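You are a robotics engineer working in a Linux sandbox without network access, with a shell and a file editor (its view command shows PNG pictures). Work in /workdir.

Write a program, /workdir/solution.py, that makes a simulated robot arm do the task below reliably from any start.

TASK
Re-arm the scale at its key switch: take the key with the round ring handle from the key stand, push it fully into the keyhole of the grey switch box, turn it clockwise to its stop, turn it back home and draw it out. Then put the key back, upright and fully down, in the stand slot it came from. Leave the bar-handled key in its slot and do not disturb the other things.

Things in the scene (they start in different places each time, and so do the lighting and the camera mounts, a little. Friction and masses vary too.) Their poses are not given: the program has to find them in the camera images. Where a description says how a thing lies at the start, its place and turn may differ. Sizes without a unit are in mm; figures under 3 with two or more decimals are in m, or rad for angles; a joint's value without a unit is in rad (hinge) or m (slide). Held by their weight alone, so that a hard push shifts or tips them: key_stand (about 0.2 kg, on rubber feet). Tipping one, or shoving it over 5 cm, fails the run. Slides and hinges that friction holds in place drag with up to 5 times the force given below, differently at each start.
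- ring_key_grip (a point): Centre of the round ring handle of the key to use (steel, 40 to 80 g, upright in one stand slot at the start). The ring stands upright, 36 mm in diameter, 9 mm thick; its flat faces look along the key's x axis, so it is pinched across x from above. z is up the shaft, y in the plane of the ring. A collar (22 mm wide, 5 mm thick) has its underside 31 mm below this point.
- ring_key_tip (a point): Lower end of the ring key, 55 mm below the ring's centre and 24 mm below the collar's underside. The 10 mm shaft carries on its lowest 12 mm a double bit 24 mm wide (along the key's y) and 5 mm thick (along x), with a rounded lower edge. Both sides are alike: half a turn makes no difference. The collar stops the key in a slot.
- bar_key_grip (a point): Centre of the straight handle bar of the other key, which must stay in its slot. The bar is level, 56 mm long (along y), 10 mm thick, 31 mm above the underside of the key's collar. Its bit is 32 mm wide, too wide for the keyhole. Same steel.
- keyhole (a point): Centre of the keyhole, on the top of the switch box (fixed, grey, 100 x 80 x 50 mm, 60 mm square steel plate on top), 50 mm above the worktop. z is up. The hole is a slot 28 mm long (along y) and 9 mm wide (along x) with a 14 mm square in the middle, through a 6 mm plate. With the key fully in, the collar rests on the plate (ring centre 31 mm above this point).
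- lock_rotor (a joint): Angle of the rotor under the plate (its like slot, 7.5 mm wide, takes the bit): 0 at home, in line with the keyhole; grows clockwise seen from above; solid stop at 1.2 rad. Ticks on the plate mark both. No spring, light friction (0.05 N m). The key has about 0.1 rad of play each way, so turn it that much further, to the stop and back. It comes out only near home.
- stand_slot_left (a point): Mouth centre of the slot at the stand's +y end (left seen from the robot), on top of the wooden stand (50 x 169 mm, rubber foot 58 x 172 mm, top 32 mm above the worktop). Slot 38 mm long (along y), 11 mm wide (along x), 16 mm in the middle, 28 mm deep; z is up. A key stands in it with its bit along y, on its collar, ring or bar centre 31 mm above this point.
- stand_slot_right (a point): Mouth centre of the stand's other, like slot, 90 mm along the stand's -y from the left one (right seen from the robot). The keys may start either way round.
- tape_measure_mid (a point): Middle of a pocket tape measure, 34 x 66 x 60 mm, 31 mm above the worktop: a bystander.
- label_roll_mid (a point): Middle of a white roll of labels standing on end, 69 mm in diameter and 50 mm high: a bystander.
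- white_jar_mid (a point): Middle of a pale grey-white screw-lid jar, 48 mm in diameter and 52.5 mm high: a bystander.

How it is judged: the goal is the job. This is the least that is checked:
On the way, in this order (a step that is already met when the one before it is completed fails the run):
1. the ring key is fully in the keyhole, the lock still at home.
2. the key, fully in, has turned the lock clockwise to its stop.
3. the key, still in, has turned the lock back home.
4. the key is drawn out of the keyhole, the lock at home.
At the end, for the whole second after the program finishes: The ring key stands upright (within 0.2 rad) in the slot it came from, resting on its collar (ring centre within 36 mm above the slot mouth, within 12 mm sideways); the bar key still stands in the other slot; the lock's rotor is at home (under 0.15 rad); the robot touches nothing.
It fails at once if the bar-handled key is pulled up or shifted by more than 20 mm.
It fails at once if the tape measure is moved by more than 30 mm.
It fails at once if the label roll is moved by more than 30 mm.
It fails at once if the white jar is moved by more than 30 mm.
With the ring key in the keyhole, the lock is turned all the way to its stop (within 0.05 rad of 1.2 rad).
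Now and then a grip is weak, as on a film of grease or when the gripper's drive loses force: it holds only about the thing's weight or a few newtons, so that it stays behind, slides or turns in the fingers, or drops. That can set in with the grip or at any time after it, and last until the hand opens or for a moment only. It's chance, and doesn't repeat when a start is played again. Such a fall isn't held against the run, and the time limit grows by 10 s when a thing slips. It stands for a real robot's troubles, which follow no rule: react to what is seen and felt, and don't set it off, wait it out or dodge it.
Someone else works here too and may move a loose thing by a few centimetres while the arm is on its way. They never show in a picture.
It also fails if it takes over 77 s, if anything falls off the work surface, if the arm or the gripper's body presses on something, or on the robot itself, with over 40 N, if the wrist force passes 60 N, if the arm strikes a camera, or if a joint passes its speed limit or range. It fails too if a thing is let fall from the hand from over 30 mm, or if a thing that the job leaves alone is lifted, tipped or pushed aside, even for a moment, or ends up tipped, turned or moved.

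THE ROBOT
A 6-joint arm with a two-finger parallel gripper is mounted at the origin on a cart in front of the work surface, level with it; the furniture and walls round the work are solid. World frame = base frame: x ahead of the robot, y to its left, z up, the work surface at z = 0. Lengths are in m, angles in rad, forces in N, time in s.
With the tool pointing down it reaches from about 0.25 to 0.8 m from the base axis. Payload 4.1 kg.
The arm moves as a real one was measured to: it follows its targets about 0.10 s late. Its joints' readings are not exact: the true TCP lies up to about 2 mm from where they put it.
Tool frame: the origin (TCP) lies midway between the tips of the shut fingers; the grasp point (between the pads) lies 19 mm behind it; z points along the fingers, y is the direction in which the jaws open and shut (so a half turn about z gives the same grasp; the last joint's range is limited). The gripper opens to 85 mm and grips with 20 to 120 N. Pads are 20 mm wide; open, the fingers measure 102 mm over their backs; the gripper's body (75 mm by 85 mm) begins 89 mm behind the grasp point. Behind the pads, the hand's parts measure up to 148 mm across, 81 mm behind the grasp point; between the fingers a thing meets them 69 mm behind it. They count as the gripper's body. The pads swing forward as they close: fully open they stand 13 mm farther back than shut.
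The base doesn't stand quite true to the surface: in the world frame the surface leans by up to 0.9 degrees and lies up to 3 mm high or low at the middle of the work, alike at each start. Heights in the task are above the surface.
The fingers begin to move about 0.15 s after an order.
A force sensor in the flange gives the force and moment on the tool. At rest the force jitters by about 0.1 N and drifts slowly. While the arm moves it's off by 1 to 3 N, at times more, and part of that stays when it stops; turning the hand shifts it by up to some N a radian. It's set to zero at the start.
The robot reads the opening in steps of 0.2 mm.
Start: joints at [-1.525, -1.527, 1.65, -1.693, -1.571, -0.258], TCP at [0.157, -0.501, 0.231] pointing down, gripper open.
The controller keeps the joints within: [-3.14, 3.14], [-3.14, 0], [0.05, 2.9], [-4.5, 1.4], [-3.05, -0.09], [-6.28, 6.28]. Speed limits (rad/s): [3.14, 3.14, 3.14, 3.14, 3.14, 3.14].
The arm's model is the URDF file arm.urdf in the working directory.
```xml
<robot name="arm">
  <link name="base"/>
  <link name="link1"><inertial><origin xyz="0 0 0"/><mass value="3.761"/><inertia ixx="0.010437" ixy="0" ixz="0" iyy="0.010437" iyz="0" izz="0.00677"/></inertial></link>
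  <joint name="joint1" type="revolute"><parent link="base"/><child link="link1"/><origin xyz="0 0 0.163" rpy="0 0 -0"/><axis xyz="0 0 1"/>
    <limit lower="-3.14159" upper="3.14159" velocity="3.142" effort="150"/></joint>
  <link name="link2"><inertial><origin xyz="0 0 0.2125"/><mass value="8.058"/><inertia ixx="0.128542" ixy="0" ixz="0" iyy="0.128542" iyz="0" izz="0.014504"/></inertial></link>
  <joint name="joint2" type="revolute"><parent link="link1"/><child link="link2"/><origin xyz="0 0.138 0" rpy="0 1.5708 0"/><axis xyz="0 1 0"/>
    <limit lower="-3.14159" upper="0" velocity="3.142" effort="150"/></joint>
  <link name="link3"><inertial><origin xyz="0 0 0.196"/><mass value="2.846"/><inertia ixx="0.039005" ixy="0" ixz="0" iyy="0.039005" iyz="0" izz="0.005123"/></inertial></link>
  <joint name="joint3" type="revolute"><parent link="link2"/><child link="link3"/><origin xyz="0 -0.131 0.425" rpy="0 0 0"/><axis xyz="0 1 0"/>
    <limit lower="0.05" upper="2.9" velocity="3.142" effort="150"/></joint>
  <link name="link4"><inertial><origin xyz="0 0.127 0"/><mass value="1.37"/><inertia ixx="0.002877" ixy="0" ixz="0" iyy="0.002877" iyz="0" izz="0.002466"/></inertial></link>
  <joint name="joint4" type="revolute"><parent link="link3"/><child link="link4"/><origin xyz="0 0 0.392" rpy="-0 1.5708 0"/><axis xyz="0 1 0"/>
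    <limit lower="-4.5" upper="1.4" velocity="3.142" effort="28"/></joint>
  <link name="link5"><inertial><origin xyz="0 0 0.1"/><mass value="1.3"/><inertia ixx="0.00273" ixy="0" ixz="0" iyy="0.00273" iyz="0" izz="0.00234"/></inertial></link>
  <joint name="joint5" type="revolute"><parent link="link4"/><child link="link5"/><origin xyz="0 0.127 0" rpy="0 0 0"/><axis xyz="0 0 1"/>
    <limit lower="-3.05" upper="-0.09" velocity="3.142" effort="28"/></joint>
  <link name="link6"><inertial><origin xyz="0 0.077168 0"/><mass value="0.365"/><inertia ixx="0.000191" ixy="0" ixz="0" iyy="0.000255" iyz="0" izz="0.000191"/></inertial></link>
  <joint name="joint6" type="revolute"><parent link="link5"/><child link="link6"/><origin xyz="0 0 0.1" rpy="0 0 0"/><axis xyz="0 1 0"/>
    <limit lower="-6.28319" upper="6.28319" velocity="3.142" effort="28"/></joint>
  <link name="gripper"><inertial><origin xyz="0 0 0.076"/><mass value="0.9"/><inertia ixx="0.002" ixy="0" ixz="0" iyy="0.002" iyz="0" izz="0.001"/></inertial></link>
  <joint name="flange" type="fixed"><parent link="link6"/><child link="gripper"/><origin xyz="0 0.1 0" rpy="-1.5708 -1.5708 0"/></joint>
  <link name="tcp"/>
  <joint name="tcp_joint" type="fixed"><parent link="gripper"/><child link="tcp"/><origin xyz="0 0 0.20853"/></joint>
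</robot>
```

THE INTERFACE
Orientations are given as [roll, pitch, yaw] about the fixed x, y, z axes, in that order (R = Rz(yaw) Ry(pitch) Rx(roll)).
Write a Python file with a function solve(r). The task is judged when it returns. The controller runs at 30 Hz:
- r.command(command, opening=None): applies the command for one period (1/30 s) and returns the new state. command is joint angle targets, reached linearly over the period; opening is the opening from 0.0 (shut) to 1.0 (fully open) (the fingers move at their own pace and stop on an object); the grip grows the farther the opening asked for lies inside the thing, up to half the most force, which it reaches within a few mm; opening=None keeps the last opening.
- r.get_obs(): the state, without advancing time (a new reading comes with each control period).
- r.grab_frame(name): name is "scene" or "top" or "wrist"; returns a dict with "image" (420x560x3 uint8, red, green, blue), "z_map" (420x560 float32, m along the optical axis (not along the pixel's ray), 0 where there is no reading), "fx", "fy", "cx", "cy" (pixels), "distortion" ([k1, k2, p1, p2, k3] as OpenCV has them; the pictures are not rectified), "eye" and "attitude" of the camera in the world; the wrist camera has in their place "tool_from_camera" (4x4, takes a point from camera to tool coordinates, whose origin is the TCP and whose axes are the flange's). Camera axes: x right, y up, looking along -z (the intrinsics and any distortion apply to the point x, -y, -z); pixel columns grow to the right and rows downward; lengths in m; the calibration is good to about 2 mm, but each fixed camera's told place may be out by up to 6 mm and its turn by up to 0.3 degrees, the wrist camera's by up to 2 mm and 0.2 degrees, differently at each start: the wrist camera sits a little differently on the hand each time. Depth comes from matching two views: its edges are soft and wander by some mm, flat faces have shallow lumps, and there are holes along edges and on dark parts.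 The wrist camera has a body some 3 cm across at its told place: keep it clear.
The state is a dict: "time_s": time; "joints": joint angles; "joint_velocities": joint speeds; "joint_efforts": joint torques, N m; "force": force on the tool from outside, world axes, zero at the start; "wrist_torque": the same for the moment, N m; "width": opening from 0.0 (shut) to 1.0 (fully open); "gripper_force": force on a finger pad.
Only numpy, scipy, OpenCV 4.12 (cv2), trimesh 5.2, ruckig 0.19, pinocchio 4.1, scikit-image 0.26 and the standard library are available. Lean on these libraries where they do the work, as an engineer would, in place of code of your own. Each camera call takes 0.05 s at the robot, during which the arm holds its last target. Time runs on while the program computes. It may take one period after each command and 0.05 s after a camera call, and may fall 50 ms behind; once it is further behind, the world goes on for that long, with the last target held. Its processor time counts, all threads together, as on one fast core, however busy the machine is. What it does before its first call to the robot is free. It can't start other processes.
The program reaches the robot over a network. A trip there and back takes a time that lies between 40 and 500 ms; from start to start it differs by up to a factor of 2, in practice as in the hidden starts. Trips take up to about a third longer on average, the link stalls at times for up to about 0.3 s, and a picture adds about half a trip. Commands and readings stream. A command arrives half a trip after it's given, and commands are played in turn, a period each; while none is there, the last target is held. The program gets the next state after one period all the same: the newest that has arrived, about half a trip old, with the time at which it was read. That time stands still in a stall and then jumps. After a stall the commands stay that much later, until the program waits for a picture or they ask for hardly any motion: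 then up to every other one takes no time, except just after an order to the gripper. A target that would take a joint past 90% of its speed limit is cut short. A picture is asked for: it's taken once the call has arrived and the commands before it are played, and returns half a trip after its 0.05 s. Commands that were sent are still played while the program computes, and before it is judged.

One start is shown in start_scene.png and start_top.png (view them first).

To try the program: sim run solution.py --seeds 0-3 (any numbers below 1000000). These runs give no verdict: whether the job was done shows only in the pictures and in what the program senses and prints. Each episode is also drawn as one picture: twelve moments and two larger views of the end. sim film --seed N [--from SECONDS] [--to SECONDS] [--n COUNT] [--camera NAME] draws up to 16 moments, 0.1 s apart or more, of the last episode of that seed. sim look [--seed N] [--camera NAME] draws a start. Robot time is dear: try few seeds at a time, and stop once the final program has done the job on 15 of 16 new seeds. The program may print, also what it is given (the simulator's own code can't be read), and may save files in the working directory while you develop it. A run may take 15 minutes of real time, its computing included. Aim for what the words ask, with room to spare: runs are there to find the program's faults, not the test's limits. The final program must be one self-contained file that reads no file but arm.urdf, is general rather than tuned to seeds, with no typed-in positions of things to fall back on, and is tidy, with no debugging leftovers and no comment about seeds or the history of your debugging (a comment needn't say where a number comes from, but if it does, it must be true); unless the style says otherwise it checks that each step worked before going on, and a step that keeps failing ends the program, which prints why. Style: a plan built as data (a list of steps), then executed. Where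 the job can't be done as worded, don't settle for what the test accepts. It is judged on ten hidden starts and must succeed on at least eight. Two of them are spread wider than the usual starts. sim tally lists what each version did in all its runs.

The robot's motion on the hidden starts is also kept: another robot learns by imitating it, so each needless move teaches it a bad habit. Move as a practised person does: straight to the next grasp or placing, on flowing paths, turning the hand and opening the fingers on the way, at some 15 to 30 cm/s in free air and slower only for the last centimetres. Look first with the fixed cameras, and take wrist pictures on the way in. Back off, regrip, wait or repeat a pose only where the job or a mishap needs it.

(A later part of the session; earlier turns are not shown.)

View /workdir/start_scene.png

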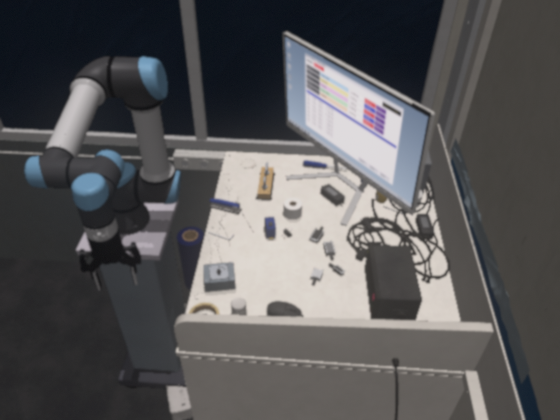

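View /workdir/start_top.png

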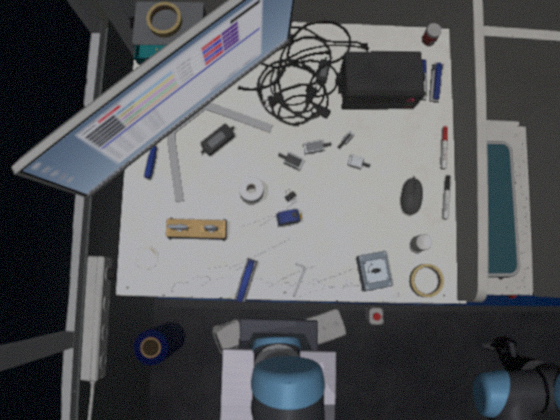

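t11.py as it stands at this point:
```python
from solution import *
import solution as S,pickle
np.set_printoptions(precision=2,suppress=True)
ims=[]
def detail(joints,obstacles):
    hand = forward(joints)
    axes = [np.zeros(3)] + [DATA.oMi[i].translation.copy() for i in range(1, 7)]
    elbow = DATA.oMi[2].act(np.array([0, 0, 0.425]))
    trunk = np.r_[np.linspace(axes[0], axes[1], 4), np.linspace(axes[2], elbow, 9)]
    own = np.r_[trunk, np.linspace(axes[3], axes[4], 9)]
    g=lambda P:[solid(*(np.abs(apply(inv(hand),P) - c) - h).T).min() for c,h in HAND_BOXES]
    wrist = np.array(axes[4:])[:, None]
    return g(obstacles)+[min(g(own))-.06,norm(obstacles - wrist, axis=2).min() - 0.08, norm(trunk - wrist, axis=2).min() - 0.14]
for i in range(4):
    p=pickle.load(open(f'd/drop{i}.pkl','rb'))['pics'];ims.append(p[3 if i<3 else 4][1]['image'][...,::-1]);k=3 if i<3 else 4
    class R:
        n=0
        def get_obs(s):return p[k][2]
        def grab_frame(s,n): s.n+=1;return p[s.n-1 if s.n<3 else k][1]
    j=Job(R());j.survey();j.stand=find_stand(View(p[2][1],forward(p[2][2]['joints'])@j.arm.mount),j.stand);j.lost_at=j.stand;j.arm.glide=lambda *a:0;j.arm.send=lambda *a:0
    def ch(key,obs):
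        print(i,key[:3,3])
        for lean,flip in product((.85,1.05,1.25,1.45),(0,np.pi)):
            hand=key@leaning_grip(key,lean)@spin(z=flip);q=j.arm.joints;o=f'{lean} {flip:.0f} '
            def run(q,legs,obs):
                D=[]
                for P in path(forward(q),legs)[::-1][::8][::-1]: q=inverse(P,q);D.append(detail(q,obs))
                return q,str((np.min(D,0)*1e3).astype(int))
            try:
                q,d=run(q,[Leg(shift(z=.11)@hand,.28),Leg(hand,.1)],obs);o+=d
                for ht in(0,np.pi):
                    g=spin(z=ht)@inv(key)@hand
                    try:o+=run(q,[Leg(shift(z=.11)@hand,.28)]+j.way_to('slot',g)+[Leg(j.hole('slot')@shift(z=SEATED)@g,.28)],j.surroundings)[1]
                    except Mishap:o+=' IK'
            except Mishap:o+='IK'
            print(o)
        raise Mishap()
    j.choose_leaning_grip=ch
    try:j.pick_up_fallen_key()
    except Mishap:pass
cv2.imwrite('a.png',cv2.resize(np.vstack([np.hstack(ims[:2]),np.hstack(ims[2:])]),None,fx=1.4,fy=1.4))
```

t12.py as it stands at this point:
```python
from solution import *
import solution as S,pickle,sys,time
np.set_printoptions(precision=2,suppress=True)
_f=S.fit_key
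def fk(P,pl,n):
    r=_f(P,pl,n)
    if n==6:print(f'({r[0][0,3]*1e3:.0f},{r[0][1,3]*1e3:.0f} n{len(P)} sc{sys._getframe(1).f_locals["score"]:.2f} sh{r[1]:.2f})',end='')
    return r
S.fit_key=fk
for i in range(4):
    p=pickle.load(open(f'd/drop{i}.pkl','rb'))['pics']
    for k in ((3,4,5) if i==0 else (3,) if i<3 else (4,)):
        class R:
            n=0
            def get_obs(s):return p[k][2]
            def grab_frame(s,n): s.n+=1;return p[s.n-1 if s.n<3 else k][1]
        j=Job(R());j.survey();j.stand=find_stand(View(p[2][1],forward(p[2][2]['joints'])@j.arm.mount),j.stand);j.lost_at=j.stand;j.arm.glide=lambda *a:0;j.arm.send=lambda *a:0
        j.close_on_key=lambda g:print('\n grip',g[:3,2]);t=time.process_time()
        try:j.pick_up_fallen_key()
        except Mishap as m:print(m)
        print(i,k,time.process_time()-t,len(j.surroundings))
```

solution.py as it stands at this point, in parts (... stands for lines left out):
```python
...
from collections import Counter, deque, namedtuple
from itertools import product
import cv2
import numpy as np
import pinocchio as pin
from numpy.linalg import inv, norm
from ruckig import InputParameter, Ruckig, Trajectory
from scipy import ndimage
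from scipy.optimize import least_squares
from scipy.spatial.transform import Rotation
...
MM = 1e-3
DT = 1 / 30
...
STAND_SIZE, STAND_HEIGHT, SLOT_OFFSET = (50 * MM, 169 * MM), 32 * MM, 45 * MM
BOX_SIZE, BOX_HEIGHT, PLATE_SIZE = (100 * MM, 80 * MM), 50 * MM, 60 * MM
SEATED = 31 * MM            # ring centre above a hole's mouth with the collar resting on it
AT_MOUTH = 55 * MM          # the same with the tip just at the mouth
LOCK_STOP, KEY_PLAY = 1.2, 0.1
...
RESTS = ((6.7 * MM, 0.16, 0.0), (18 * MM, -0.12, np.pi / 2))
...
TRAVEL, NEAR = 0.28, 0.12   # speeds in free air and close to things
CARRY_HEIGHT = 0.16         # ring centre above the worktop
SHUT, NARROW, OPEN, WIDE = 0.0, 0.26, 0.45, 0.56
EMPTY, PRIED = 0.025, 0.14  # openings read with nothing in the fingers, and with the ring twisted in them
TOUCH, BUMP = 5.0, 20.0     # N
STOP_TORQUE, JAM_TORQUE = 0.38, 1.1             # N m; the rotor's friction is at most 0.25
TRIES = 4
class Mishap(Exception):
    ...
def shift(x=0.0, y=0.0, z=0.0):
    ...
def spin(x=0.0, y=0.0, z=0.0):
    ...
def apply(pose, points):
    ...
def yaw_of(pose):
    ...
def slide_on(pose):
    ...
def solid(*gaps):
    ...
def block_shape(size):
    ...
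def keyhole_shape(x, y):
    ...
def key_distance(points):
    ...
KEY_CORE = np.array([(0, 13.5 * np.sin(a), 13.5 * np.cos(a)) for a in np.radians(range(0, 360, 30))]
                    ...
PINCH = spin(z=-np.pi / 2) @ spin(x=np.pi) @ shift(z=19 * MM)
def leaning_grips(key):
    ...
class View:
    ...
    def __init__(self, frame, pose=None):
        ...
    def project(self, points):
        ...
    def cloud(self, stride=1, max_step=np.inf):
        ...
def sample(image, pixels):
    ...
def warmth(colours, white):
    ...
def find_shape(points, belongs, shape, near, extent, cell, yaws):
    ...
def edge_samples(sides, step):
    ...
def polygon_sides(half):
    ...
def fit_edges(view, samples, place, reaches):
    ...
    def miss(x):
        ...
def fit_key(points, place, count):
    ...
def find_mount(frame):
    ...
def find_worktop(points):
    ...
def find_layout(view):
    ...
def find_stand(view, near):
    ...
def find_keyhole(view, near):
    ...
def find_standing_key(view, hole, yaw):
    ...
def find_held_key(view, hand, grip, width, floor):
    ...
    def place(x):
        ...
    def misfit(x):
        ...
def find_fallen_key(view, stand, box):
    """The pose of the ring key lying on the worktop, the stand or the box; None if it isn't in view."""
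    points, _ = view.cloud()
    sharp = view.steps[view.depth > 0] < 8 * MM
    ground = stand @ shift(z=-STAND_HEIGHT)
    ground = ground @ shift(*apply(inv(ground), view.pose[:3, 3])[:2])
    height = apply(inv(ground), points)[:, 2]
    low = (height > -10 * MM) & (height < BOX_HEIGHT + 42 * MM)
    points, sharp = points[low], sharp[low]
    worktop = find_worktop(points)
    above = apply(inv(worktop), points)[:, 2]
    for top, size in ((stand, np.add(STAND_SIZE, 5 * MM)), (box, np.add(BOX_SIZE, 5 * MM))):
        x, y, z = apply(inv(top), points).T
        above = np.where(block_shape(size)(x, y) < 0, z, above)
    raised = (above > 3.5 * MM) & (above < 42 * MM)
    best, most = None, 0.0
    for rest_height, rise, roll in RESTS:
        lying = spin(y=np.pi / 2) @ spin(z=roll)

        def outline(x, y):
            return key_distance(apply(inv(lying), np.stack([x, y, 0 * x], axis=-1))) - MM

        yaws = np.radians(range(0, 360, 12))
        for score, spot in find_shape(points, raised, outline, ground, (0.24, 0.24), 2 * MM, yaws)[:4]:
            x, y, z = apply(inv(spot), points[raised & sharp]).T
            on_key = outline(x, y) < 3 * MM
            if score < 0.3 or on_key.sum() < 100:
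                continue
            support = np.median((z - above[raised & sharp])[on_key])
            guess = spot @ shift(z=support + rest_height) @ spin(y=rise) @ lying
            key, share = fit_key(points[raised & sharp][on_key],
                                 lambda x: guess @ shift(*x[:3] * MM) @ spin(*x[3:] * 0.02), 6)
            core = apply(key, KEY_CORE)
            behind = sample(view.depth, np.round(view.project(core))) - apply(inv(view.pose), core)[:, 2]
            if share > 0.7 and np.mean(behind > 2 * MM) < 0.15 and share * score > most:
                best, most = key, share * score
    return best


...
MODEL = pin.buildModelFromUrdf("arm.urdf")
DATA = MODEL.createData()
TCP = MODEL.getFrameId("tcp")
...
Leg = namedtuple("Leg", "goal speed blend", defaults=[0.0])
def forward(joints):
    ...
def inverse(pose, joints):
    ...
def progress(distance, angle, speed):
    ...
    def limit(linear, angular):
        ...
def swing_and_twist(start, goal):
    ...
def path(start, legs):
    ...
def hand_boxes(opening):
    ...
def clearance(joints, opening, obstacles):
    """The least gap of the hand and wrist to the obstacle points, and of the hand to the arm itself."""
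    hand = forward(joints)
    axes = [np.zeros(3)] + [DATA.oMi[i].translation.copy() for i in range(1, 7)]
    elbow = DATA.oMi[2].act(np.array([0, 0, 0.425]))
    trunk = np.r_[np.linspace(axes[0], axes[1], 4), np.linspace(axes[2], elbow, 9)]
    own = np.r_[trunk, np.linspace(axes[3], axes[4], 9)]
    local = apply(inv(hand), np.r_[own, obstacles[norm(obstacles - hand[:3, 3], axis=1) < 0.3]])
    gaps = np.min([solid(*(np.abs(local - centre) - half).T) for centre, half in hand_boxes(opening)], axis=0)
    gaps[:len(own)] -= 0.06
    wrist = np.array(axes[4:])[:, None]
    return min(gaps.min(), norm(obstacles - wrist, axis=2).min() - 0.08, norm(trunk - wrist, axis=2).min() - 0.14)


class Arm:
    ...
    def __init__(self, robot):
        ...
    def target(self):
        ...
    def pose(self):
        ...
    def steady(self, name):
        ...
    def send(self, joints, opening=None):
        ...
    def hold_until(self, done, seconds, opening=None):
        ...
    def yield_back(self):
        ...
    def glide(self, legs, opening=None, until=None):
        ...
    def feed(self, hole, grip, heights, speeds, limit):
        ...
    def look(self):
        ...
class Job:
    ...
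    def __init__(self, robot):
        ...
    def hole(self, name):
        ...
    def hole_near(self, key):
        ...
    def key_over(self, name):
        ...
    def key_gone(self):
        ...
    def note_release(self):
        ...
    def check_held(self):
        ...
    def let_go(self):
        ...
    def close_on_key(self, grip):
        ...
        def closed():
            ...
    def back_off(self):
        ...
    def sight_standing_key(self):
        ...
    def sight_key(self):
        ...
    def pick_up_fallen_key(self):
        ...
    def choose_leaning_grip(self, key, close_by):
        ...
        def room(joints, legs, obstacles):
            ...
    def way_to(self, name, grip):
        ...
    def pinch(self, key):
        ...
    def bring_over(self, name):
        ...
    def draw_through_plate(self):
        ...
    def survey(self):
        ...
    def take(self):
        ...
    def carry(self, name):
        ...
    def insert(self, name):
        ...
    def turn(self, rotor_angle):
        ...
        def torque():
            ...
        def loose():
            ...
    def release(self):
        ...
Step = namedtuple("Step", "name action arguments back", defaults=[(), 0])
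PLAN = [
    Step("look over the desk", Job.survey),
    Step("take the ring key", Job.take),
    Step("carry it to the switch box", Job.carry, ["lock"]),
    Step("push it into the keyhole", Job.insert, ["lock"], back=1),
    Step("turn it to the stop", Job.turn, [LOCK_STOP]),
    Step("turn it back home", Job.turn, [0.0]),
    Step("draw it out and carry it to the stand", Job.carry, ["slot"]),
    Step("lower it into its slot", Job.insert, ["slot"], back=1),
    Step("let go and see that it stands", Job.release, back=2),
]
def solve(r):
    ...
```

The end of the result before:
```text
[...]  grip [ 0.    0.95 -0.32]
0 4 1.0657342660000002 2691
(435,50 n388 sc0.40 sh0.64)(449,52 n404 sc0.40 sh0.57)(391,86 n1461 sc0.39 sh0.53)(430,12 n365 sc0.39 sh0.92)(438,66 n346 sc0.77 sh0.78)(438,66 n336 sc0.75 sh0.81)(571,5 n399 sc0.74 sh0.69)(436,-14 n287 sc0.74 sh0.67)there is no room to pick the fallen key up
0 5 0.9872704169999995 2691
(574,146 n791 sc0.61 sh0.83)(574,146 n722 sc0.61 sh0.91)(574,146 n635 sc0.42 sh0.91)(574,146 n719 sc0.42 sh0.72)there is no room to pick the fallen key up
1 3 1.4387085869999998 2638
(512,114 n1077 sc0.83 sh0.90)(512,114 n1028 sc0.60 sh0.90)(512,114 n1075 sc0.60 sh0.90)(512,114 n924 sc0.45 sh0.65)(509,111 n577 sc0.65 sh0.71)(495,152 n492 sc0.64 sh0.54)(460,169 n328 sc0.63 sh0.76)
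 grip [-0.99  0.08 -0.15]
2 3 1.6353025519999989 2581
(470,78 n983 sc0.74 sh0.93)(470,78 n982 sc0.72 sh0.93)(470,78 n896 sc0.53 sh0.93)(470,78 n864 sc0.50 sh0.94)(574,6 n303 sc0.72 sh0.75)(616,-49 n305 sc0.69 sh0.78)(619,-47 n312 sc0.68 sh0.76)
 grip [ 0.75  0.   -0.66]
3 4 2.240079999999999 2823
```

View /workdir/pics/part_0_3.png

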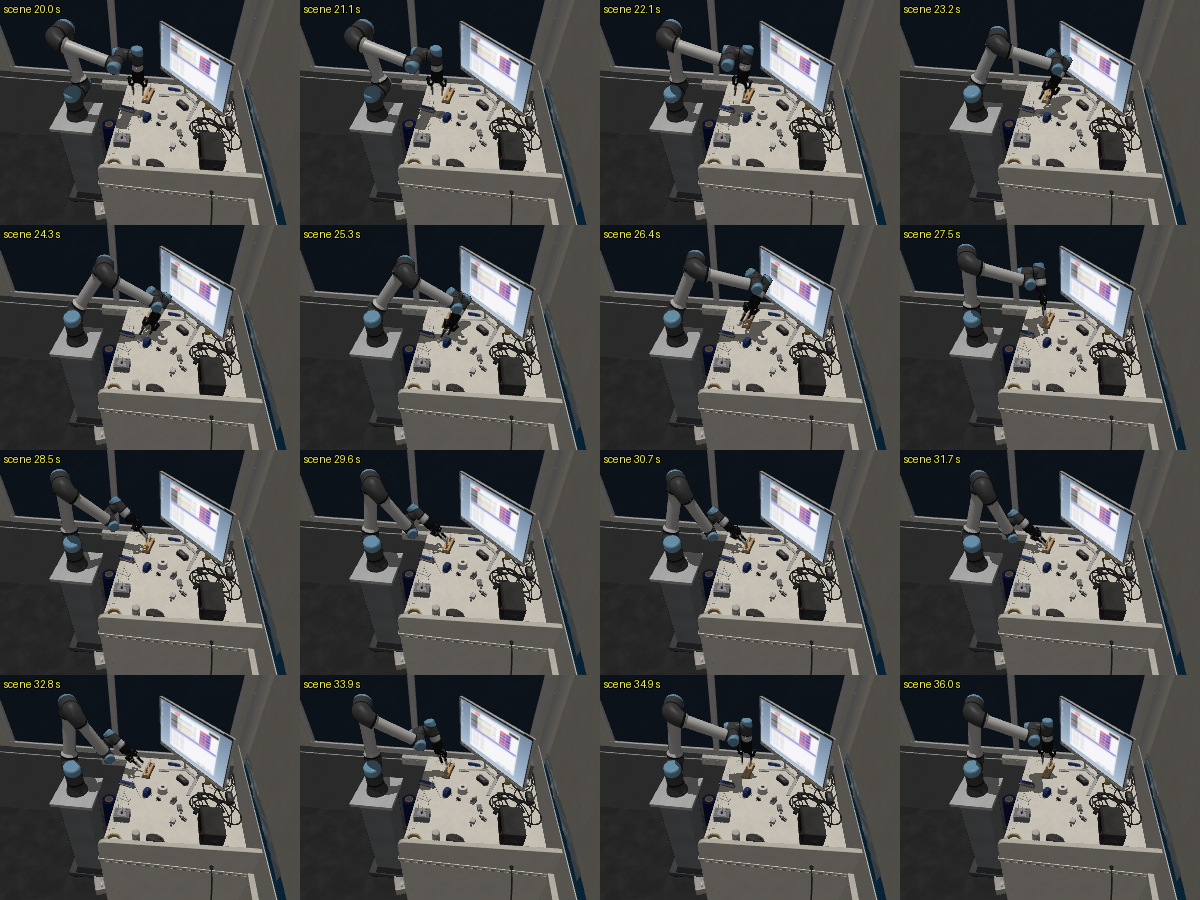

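```bash
cd /workdir; export OMP_NUM_THREADS=1 OPENBLAS_NUM_THREADS=1; sed -i 's|if share > 0.7 and np.mean(behind > 2 \* MM) < 0.15 and share \* score > most:|if share > 0.82 and np.mean(behind > 2 * MM) < 0.15 and share * on_key.sum() > most:|; s|best, most = key, share \* score|best, most = key, share * on_key.sum()|; s|2 \* MM, yaws)\[:4\]|2 * MM, yaws)[:6]|' solution.py
python3 - <<'E'
s=open('t12.py').read();t=open('t11.py').read()
d=t[t.index('def detail'):t.index('for i in range')].replace('HAND_BOXES','hand_boxes(.56)')
s=s.replace("for i in range(4):",d+'''
_c=S.clearance;seen={}
def cl(q,o,obs):
    r=_c(q,o,obs);L=sys._getframe(2).f_locals;k=(tuple((inv(L['key'])@L['hand'])[:3,2].round(2).tolist()),round(float(L['hand'][2,0])>0),len(obs),L.get('half_turn') if obs is L['self'].surroundings else -1)
    if i==1: seen[k]=np.minimum(seen.get(k,9),detail(q,obs))
    return r
S.clearance=cl
for i in range(4):''')+"for k,v in seen.items():print(k,(v*1e3).astype(int))\n"
exec(s)
E
```

```text
Traceback (most recent call last):
  File "<stdin>", line 11, in <module>
  File "<string>", line 12
    axes = [np.zeros(3)] + [DATA.oMi[i].translation.copy() 
                           ^
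SyntaxError: '[' was never closed
```

```bash
cd /workdir; export OMP_NUM_THREADS=1 OPENBLAS_NUM_THREADS=1
cat > t13.py <<'E'
s=open('t12.py').read();t=open('t11.py').read()
d=t[t.index('def detail'):t.index('\nfor i in range')].replace('HAND_BOXES','hand_boxes(.56)')
s=s.replace("for i in range(4):",d+'''
_c=S.clearance;seen={}
def cl(q,o,obs):
    r=_c(q,o,obs);L=sys._getframe(2).f_locals;k=(tuple((inv(L['key'])@L['hand'])[:3,2].round(2).tolist()),round(float(L['hand'][2,0])>0),len(obs),L.get('half_turn') if obs is L['self'].surroundings else -1)
    if i==1: seen[k]=np.minimum(seen.get(k,9),detail(q,obs))
    return r
S.clearance=cl
for i in range(4):''')+"for k,v in seen.items():print(k,(v*1e3).astype(int))\n"
exec(s)
E
python3 t13.py | grep -v '^(4\|^(5'
```

```text
0 3 0.9598934330000002 2691
 grip [ 0.    0.95 -0.32]
0 4 0.7947162090000002 2691
0 5 0.6752744489999998 2691
1 3 1.6908678320000003 2638
 grip [-0.99  0.08 -0.15]
2 3 1.4681376349999997 2581
 grip [ 0.75  0.   -0.66]
3 4 2.562175622 2823
((0.75, 0.0, -0.66), 1, 3372, -1) [  1  39  61  47 124  -7 -39 243]
((0.75, 0.0, -0.66), 0, 3372, -1) [  1  39  61  47  39  29 -39 244]
((0.87, 0.0, -0.5), 1, 3372, -1) [  0  30  53  66 135   2  -2 243]
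((0.87, 0.0, -0.5), 0, 3372, -1) [  0  30  53  66  51  37  -2 243]
((0.95, 0.0, -0.32), 1, 3372, -1) [ -1  22  46  68 129  15  35 243]
((0.95, 0.0, -0.32), 0, 3372, -1) [ -1  22  46  68  70  46  35 243]
((0.99, 0.0, -0.17), 1, 3372, -1) [ -2  18  42  64 127  26  69 243]
((0.99, 0.0, -0.17), 0, 3372, -1) [ -2  18  42  64  86  53  69 243]
((0.75, 0.32, -0.58), 1, 3372, -1) [ -5  27  48  37 107  21 -72 244]
((0.75, 0.32, -0.58), 0, 3372, -1) [ -5  27  48  37  24  34 -72 243]
((0.87, 0.24, -0.44), 1, 3372, -1) [ -5  21  45  63 131  26 -32 245]
((0.87, 0.24, -0.44), 0, 3372, -1) [ -5  21  45  63  40  40 -32 243]
((0.95, 0.15, -0.28), 1, 3372, -1) [ -5  17  41  63 129  31  18 243]
((0.95, 0.15, -0.28), 0, 3372, -1) [ -5  17  41  63  65  46  18 244]
((0.99, 0.08, -0.15), 1, 3372, -1) [ -5  15  39  61 129  37  59 244]
((0.99, 0.08, -0.15), 0, 3372, -1) [ -5  15  39  61  87  52  59 243]
((0.75, -0.32, -0.58), 1, 3372, -1) [  9  48  70  80 147 -16  35 242]
((0.75, -0.32, -0.58), 0, 3372, -1) [  9  48  70  80  98  11  35 242]
((0.75, -0.32, -0.58), 0, 2638, 0) [  7  43  50  69 105 -22  35 150]
((0.75, -0.32, -0.58), 0, 2638, 3.141592653589793) [ 12  42  49  66  97  11  -6 247]
((0.87, -0.24, -0.44), 1, 3372, -1) [  9  38  60  79 138  -1  52 243]
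((0.87, -0.24, -0.44), 0, 3372, -1) [  9  38  60  79 106  22  52 243]
((0.87, -0.24, -0.44), 0, 2638, 0) [ 10  33  55  72 106 -23  52 134]
((0.87, -0.24, -0.44), 0, 2638, 3.141592653589793) [ 13  32  54  59  96  22 -20 246]
((0.95, -0.15, -0.28), 1, 3372, -1) [  8  28  51  71 130  17  72 243]
((0.95, -0.15, -0.28), 1, 2638, 0) [  9  29  52  74 134  -9  73 104]
((0.95, -0.15, -0.28), 1, 2638, 3.141592653589793) [ 12  32  55  49  71  17 -38 245]
((0.95, -0.15, -0.28), 0, 3372, -1) [  8  28  51  71 113  33  72 243]
((0.95, -0.15, -0.28), 0, 2638, 0) [  3  27  50  71 113 -15  72 104]
((0.95, -0.15, -0.28), 0, 2638, 3.141592653589793) [ 12  32  55  49  90  33 -38 245]
((0.99, -0.08, -0.15), 1, 3372, -1) [  7  21  44  66 125  33  85 243]
((0.99, -0.08, -0.15), 1, 2638, 0) [  5  17  40  62 123  -3  86 104]
((0.99, -0.08, -0.15), 1, 2638, 3.141592653589793) [  6  17  40  40  66  33 -52 244]
((0.99, -0.08, -0.15), 0, 3372, -1) [  7  21  44  66 122  43  85 243]
((0.99, -0.08, -0.15), 0, 2638, 0) [  3  17  41  62 122  -3  86  91]
((0.99, -0.08, -0.15), 0, 2638, 3.141592653589793) [  6  17  40  40  81  43 -52 244]
```

```bash
cd /workdir; python3 - <<'E'
s=open('solution.py').read()
def rep(a,b):
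    global s
    assert s.count(a)==1,a
    s=s.replace(a,b)
rep("    gaps[:len(own)] -= 0.06\n","    gaps[:len(trunk)] -= 0.07\n    gaps[len(trunk):len(own)] -= 0.048\n")
rep('''                best, most = key, share * on_key.sum()
''','''                askew = (np.arctan2(key[2, 1], key[2, 0]) + np.pi / 4) % (np.pi / 2) - np.pi / 4
                best, most = key @ spin(z=askew if abs(askew) < 0.2 else 0.0), share * on_key.sum()
''')
open('solution.py','w').write(s)
E
(cat solution.py dbg.py inj.py; echo "CASES={37746:(2,38,.14,8),37719:(2,45,.14,8),36379:(2,25,.14,8),37898:(4,15,.17,60),37934:(2,70,.14,8),35410:(2,1,.115,9)}"; cat rec.py) > dev.py; sim run dev.py --seeds 0-5
```

```text
seed 0: ran (21.76 s, 1.26 s of it while the program computed)
  peaks (forces smoothed over 0.04 s; joint_speed as a share of its limit): {'wrist_N': 4.74, 'joint_speed': 0.31}
  printed:
    CASE (2, 38, 0.14, 8)
    [survey 0.0s w=85.0 g=0 Tz=0.00  ] standing [442.6 262.4  32.8] (array([0.9, 0.2]), 0.0) [take 5.9s w=6.2 g=62 Tz=-0.00 h=31.0 yaw=-0.00 ] 8.0 s, 'carry it to the switch box': the key slipped out of the fingers
    fallen (array([433.4,   9.9,  21.8]), array([ 0.8, -9.9,  1.4]), array([ 0.1, -1.4, -9.9]))
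    17.9 s, 'carry it to the switch box': the key stand's outline is unclear
    19.1 s, 'carry it to the switch box': the key stand's outline is unclear
    20.3 s, 'carry it to the switch box': the key stand's outline is unclear
    Giving up: 'carry it to the switch box' failed 4 times.
    d/r_37746.pkl
seed 1: ran (27.08 s, 1.98 s of it while the program computed)
  peaks (forces smoothed over 0.04 s; joint_speed as a share of its limit): {'wrist_N': 13.15, 'joint_speed': 0.32}
  printed:
    CASE (2, 45, 0.14, 8)
    [survey 0.0s w=85.0 g=0 Tz=0.00  ] standing [446.1 277.2  30.4] (array([-0.4,  0.1]), 0.0) [take 6.0s w=6.2 g=63 Tz=-0.02 h=31.0 yaw=-0.00 ] 8.2 s, 'carry it to the switch box': the key slipped out of the fingers
    fallen (array([567.9, 139.2,   5.1]), array([-0.4,  9.9, -1.5]), array([-10. ,  -0.4,   0. ]))
    held [1.4 3.  1.4 3. ] 20.2 s, 'carry it to the switch box': the key's tip did not enter the hole
    held [0.1 0.1 0.1 0.1] 23.0 s, 'carry it to the switch box': the key's tip did not enter the hole
    held [0.1 0.  0.1 0. ] 25.7 s, 'carry it to the switch box': the key's tip did not enter the hole
    Giving up: 'carry it to the switch box' failed 4 times.
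    d/r_37719.pkl
seed 2: stopped at 12.88 s: the force at the wrist passed 60 N (12.88 s, 1.31 s of it while the program computed)
  peaks (forces smoothed over 0.04 s; joint_speed as a share of its limit): {'wrist_N': 66.16, 'joint_speed': 0.4}
  printed:
    CASE (2, 25, 0.14, 8)
    [survey 0.0s w=85.0 g=0 Tz=0.00  ] standing [451.7 244.8  29.9] (array([0.1, 1.3]), -0.0) [take 6.1s w=6.4 g=63 Tz=0.01 h=31.0 yaw=-0.00 ] 7.7 s, 'carry it to the switch box': the key slipped out of the fingers
    fallen (array([428.4, 101.7,   6.2]), array([ 2.1, -9.7, -1.2]), array([9.8, 2.1, 0. ]))
seed 3: ran (29.88 s, 0.76 s of it while the program computed)
  peaks (forces smoothed over 0.04 s; joint_speed as a share of its limit): {'wrist_N': 12.78, 'joint_speed': 0.38}
  printed:
    CASE (4, 15, 0.17, 60)
    [survey 0.0s w=85.0 g=0 Tz=0.01  ] standing [478.1 237.9  30.8] (array([0.2, 0.9]), 0.0) [take 5.9s w=6.2 g=63 Tz=-0.01 h=31.0 yaw=0.00 ] held [-0.3  0.2 -0.3  0.2] [carry 9.1s w=6.2 g=62 Tz=0.00  ] [insert 12.3s w=6.2 g=63 Tz=-0.01 h=31.7 yaw=-0.00 ] 13.4 s, 'turn it to the stop': the key did not take the rotor to its end
    standing [ 372.3 -218.4   53.9] (array([-0.4, -0. ]), -0.46) [turn 17.6s w=6.4 g=63 Tz=0.39 h=31.0 yaw=-1.38 ] [turn 19.5s w=6.4 g=63 Tz=-0.69 h=31.0 yaw=0.18 ] held [-0.7 -0.5 -0.7 -0.5] [carry 23.9s w=6.2 g=62 Tz=-0.01  ] [insert 27.0s w=6.4 g=63 Tz=-0.01 h=31.0 yaw=-0.00 ] standing [478.3 238.9  31. ] (array([0.9, 0.3]), -0.0) [release 28.4s w=38.3 g=0 Tz=-0.00  ] Done: the lock was turned to its stop and back, and the ring key stands in its slot.
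    d/r_37898.pkl
seed 4: ran (49.68 s, 2.03 s of it while the program computed)
  peaks (forces smoothed over 0.04 s; joint_speed as a share of its limit): {'wrist_N': 57.49, 'joint_speed': 0.43}
  printed:
    CASE (2, 70, 0.14, 8)
    [survey 0.0s w=85.0 g=0 Tz=0.01  ] standing [397.6 314.5  30.5] (array([0.5, 0.2]), 0.0) [take 6.4s w=6.2 g=63 Tz=-0.00 h=31.0 yaw=0.00 ] 9.3 s, 'carry it to the switch box': the key slipped out of the fingers
    standing [ 536.6 -171.5   51.3] None fallen (array([523.7, -14.8,   7.2]), array([-2.3,  9.6, -1.5]), array([-9.7, -2.3,  0. ]))
    16.2 s, 'carry it to the switch box': the hand met something on its way
    16.3 s, 'carry it to the switch box': the hand met something on its way
    held [1.9 2.4 1.9 2.4] standing [395.8 313.7  30.6] (array([-1.1, -0.6]), -0.0) held [-0.3  0.2 -0.3  0.2] [carry 31.9s w=6.2 g=62 Tz=0.01  ] [insert 35.3s w=6.2 g=63 Tz=0.00 h=31.3 yaw=0.00 ] [turn 37.1s w=6.2 g=63 Tz=0.52 h=31.3 yaw=-1.38 ] [turn 39.1s w=6.2 g=63 Tz=-0.62 h=31.3 yaw=0.18 ] held [-0.2  0.1 -0.2  0.1] [carry 43.7s w=6.2 g=62 Tz=-0.00  ] [insert 46.7s w=6.2 g=63 Tz=-0.01 h=31.6 yaw=-0.00 ] standing [397.6 314.5  30.8] (array([-0.3, -0.3]), 0.0) [release 48.2s w=38.3 g=0 Tz=-0.01  ] Done: the lock was turned to its stop and back, and the ring key stands in its slot.
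    d/r_37934.pkl
seed 5: ran (28.67 s, 0.63 s of it while the program computed)
  peaks (forces smoothed over 0.04 s; joint_speed as a share of its limit): {'wrist_N': 13.62, 'joint_speed': 0.38}
  printed:
    CASE (2, 1, 0.115, 9)
    [survey 0.0s w=85.0 g=0 Tz=-0.00  ] standing [489.  136.1  29.8] (array([0.1, 0.4]), 0.0) [take 5.9s w=6.4 g=62 Tz=-0.03 h=31.0 yaw=0.00 ] held [ 0.4 27.   0.4 27. ] [carry 8.6s w=3.6 g=63 Tz=-0.01  SLID] 12.3 s, 'push it into the keyhole': the key has slid in the fingers and needs a new grip
    standing [ 576.8 -187.4   50. ] (array([-0.1, -0.2]), 0.0) [carry 14.8s w=6.4 g=62 Tz=-0.02 h=31.0 yaw=0.00 ] [insert 14.8s w=6.4 g=62 Tz=-0.02 h=31.0 yaw=0.00 ] [turn 16.6s w=6.4 g=63 Tz=0.61 h=31.0 yaw=-1.38 ] [turn 18.5s w=6.4 g=63 Tz=-0.59 h=31.0 yaw=0.18 ] held [-0.2 -0.8 -0.2 -0.8] [carry 22.6s w=6.4 g=62 Tz=-0.01  ] [insert 25.8s w=6.4 g=63 Tz=-0.04 h=31.2 yaw=-0.00 ] standing [488.8 135.1  29.9] (array([ 0.1, -0.1]), 0.0) [release 27.2s w=38.3 g=0 Tz=-0.02  ] Done: the lock was turned to its stop and back, and the ring key stands in its slot.
    d/r_35410.pkl
seed 0 drawn, picture: /workdir/pics/film_34_0.png
seed 1 drawn, picture: /workdir/pics/film_34_1.png
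seed 2 drawn, picture: /workdir/pics/film_34_2.png
seed 3 drawn, picture: /workdir/pics/film_34_3.png
seed 4 drawn, picture: /workdir/pics/film_34_4.png
seed 5 drawn, picture: /workdir/pics/film_34_5.png
6 run
```

```bash
cd /workdir; export OMP_NUM_THREADS=1; cp d/r_37746.pkl d/f0.pkl; cp d/r_37719.pkl d/f1.pkl; cp d/r_37934.pkl d/f4.pkl; python3 - <<'E'
from solution import *
import pickle
np.set_printoptions(precision=1,suppress=True)
for n,a,b in(('f4',14.6,16.6),('f1',19.3,20.5)):
  for q,op,o in pickle.load(open(f'd/{n}.pkl','rb'))['log'][::2]:
    if a<o['time_s']<b:print(f"{o['time_s']:.2f}",forward(o['joints'])[:3,3]*1e3,forward(q)[2,:3]*100,o['force'],round(o['width']*85,1),round(o['gripper_force']))
ims=[]
for n,ks in(('f0',(4,)),('f1',(3,4,5)),('f4',(4,5))):
    p=pickle.load(open(f'd/{n}.pkl','rb'))['pics'];m=find_mount(p[1][1]);st=find_layout(View(p[0][1]))[0];V=lambda k:View(p[k][1],forward(p[k][2]['joints'])@m);st=find_stand(V(2),st)
    for k in ks:
        ims.append(p[k][1]['image'][...,::-1])
        try:print(n,k,(inv(st)@find_stand(V(k),st))[:3,3]*1e3)
        except Mishap as e:print(e)
cv2.imwrite('a.png',np.vstack([np.hstack(ims[:3]),np.hstack(ims[3:])]))
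E
```

View /workdir/a.png

View /workdir/pics/film_34_2.png

```text
14.62 [521.8 -22.5  53.6] [ 60.8  -7.3 -79. ] [-0.1  3.1  1.6] 47.5 0
14.70 [521.8 -22.5  44.8] [ 60.8  -7.3 -79. ] [-0.7  2.5  0. ] 47.5 0
14.77 [521.8 -22.5  36.9] [ 60.8  -7.3 -79. ] [0.5 1.9 0.2] 47.5 0
14.83 [521.7 -22.6  29.5] [ 60.8  -7.3 -79. ] [0.  2.2 0.4] 47.5 0
14.90 [521.7 -22.5  23.3] [ 60.8  -7.3 -79. ] [ 0.8  2.5 -0.5] 47.5 0
14.96 [521.7 -22.5  19.6] [ 60.8  -7.3 -79. ] [0.4 2.2 0.4] 47.5 0
15.03 [521.7 -22.5  16.4] [ 60.8  -7.3 -79. ] [0.4 2.5 0.4] 47.5 0
15.10 [521.7 -22.5  14.6] [ 60.8  -7.3 -79. ] [0.4 2.2 0.5] 47.5 0
15.17 [521.8 -22.5  13.3] [ 60.8  -7.3 -79. ] [0.4 2.3 0.5] 47.5 0
15.22 [521.8 -22.5  12.1] [ 60.8  -7.3 -79. ] [0.3 2.5 0.5] 47.5 0
15.29 [521.8 -22.5  10.8] [ 60.8  -7.3 -79. ] [0.3 2.5 0.6] 47.5 0
15.37 [521.8 -22.5   9.4] [ 60.8  -7.3 -79. ] [0.6 2.1 1.1] 47.5 0
15.43 [521.8 -22.5   8.3] [ 60.8  -7.3 -79. ] [0.2 2.7 1.1] 47.5 0
15.50 [521.8 -22.5   7.2] [ 60.8  -7.3 -79. ] [0.3 2.6 1. ] 47.5 0
15.57 [521.8 -22.6   7. ] [ 60.8  -7.3 -79. ] [-0.6  3.2  4.7] 47.5 2
15.63 [521.8 -22.6   6.9] [ 60.8  -7.3 -79. ] [-1.1  3.3  5. ] 47.5 2
15.68 [521.4 -22.4   6.8] [ 60.8  -7.3 -79. ] [-19.8  16.9  24.5] 43.0 12
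15.77 [520.3 -21.9   7.1] [ 60.8  -7.3 -79. ] [-36.3  29.1  49.4] 31.5 55
15.83 [520.2 -21.7   7.3] [ 60.8  -7.3 -79. ] [-33.5  23.7  40.9] 31.0 59
15.89 [520.2 -21.7   7.3] [ 60.8  -7.3 -79. ] [-33.1  23.4  40.5] 31.0 59
15.97 [520.2 -21.7   7.3] [ 60.8  -7.3 -79. ] [-33.3  23.6  40.5] 31.0 59
15.98 [520.2 -21.7   7.3] [ 60.8  -7.3 -79. ] [-33.1  23.5  40.6] 31.0 59
16.10 [520.1 -21.7   7.4] [ 60.8  -7.3 -79. ] [-30.3  20.3  33.7] 31.0 58
16.17 [520.4 -21.8   7.7] [ 60.8  -7.3 -79. ] [-24.   15.8  26. ] 30.8 58
16.23 [521.  -22.1   8.6] [ 60.9  -7.  -79. ] [-1.3  2.8  0. ] 30.4 60
16.30 [521.6 -22.3  12.1] [ 60.8  -7.3 -79. ] [-0.3  1.8 -1.9] 30.4 60
16.37 [521.6 -22.4  18.3] [ 60.8  -7.3 -79. ] [ 0.3  2.2 -2.1] 30.4 60
16.43 [522.7 -22.2  19. ] [ 60.8  -7.3 -79. ] [1.  2.8 2.8] 30.4 60
16.50 [521.4 -22.1  11.9] [ 60.8  -7.3 -79. ] [-0.1  2.6 -1.7] 30.4 60
16.57 [521.1 -22.2  10.9] [ 60.8  -7.3 -79. ] [ 0.2  2.5 -1.3] 30.4 60
19.35 [450.8 281.1 101.1] [-66.8 -47.2 -57.5] [ 2.2  4.1 -3.3] 30.2 61
19.42 [451.5 280.9  96.6] [-66.8 -47.2 -57.5] [ 2.1  3.9 -3.2] 30.2 61
19.48 [451.9 280.8  92.5] [-66.8 -47.2 -57.5] [ 2.   3.2 -3.3] 30.2 61
19.54 [452.  280.8  89.4] [-66.8 -47.2 -57.5] [ 1.9  3.3 -3.4] 30.2 61
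19.61 [452.  280.8  86.7] [-66.8 -47.2 -57.5] [ 1.8  3.9 -3.2] 30.2 61
19.68 [452.  280.7  85.2] [-66.8 -47.2 -57.5] [ 1.4  3.9 -2.9] 30.2 61
19.74 [452.  280.8  84.6] [-66.8 -47.2 -57.5] [ 1.6  3.6 -2.8] 30.2 61
19.82 [452.1 280.7  83.9] [-66.8 -47.2 -57.5] [ 2.   3.8 -3. ] 30.2 61
19.88 [452.  280.8  83.2] [-66.8 -47.2 -57.5] [ 2.2  3.7 -3.1] 30.2 61
19.94 [452.  280.7  82.5] [-66.8 -47.2 -57.5] [ 2.1  3.8 -3.1] 30.2 61
20.01 [452.  280.7  81.8] [-66.8 -47.2 -57.5] [ 2.1  4.  -3.2] 30.2 61
20.08 [452.  280.7  80.9] [-66.8 -47.2 -57.5] [ 1.7  3.8 -3. ] 30.2 61
20.14 [452.  280.7  80.3] [-66.8 -47.2 -57.5] [ 1.5  4.  -2.6] 30.2 61
20.22 [451.9 280.7  79.7] [-66.8 -47.2 -57.5] [1.7 3.5 3. ] 30.2 61
20.28 [451.9 280.8  79.3] [-66.8 -47.2 -57.5] [1.8 2.9 8.1] 30.2 61
20.34 [451.8 280.8  79.1] [-66.8 -47.2 -57.5] [1.9 3.3 7.9] 30.2 61
20.41 [451.9 280.7  79.6] [-66.8 -47.2 -57.5] [1.8 3.6 0.3] 30.2 61
20.48 [451.9 280.7  80. ] [-66.8 -47.2 -57.5] [ 1.8  3.6 -3. ] 30.2 61
the key stand's outline is unclear
f1 3 [-2.  -4.  -0.2]
f1 4 [ 4.   1.  -1.3]
f1 5 [ 4.   2.  -0.7]
the key stand is not in the wrist camera's view
f4 5 [-6.  -3.   0.7]
```

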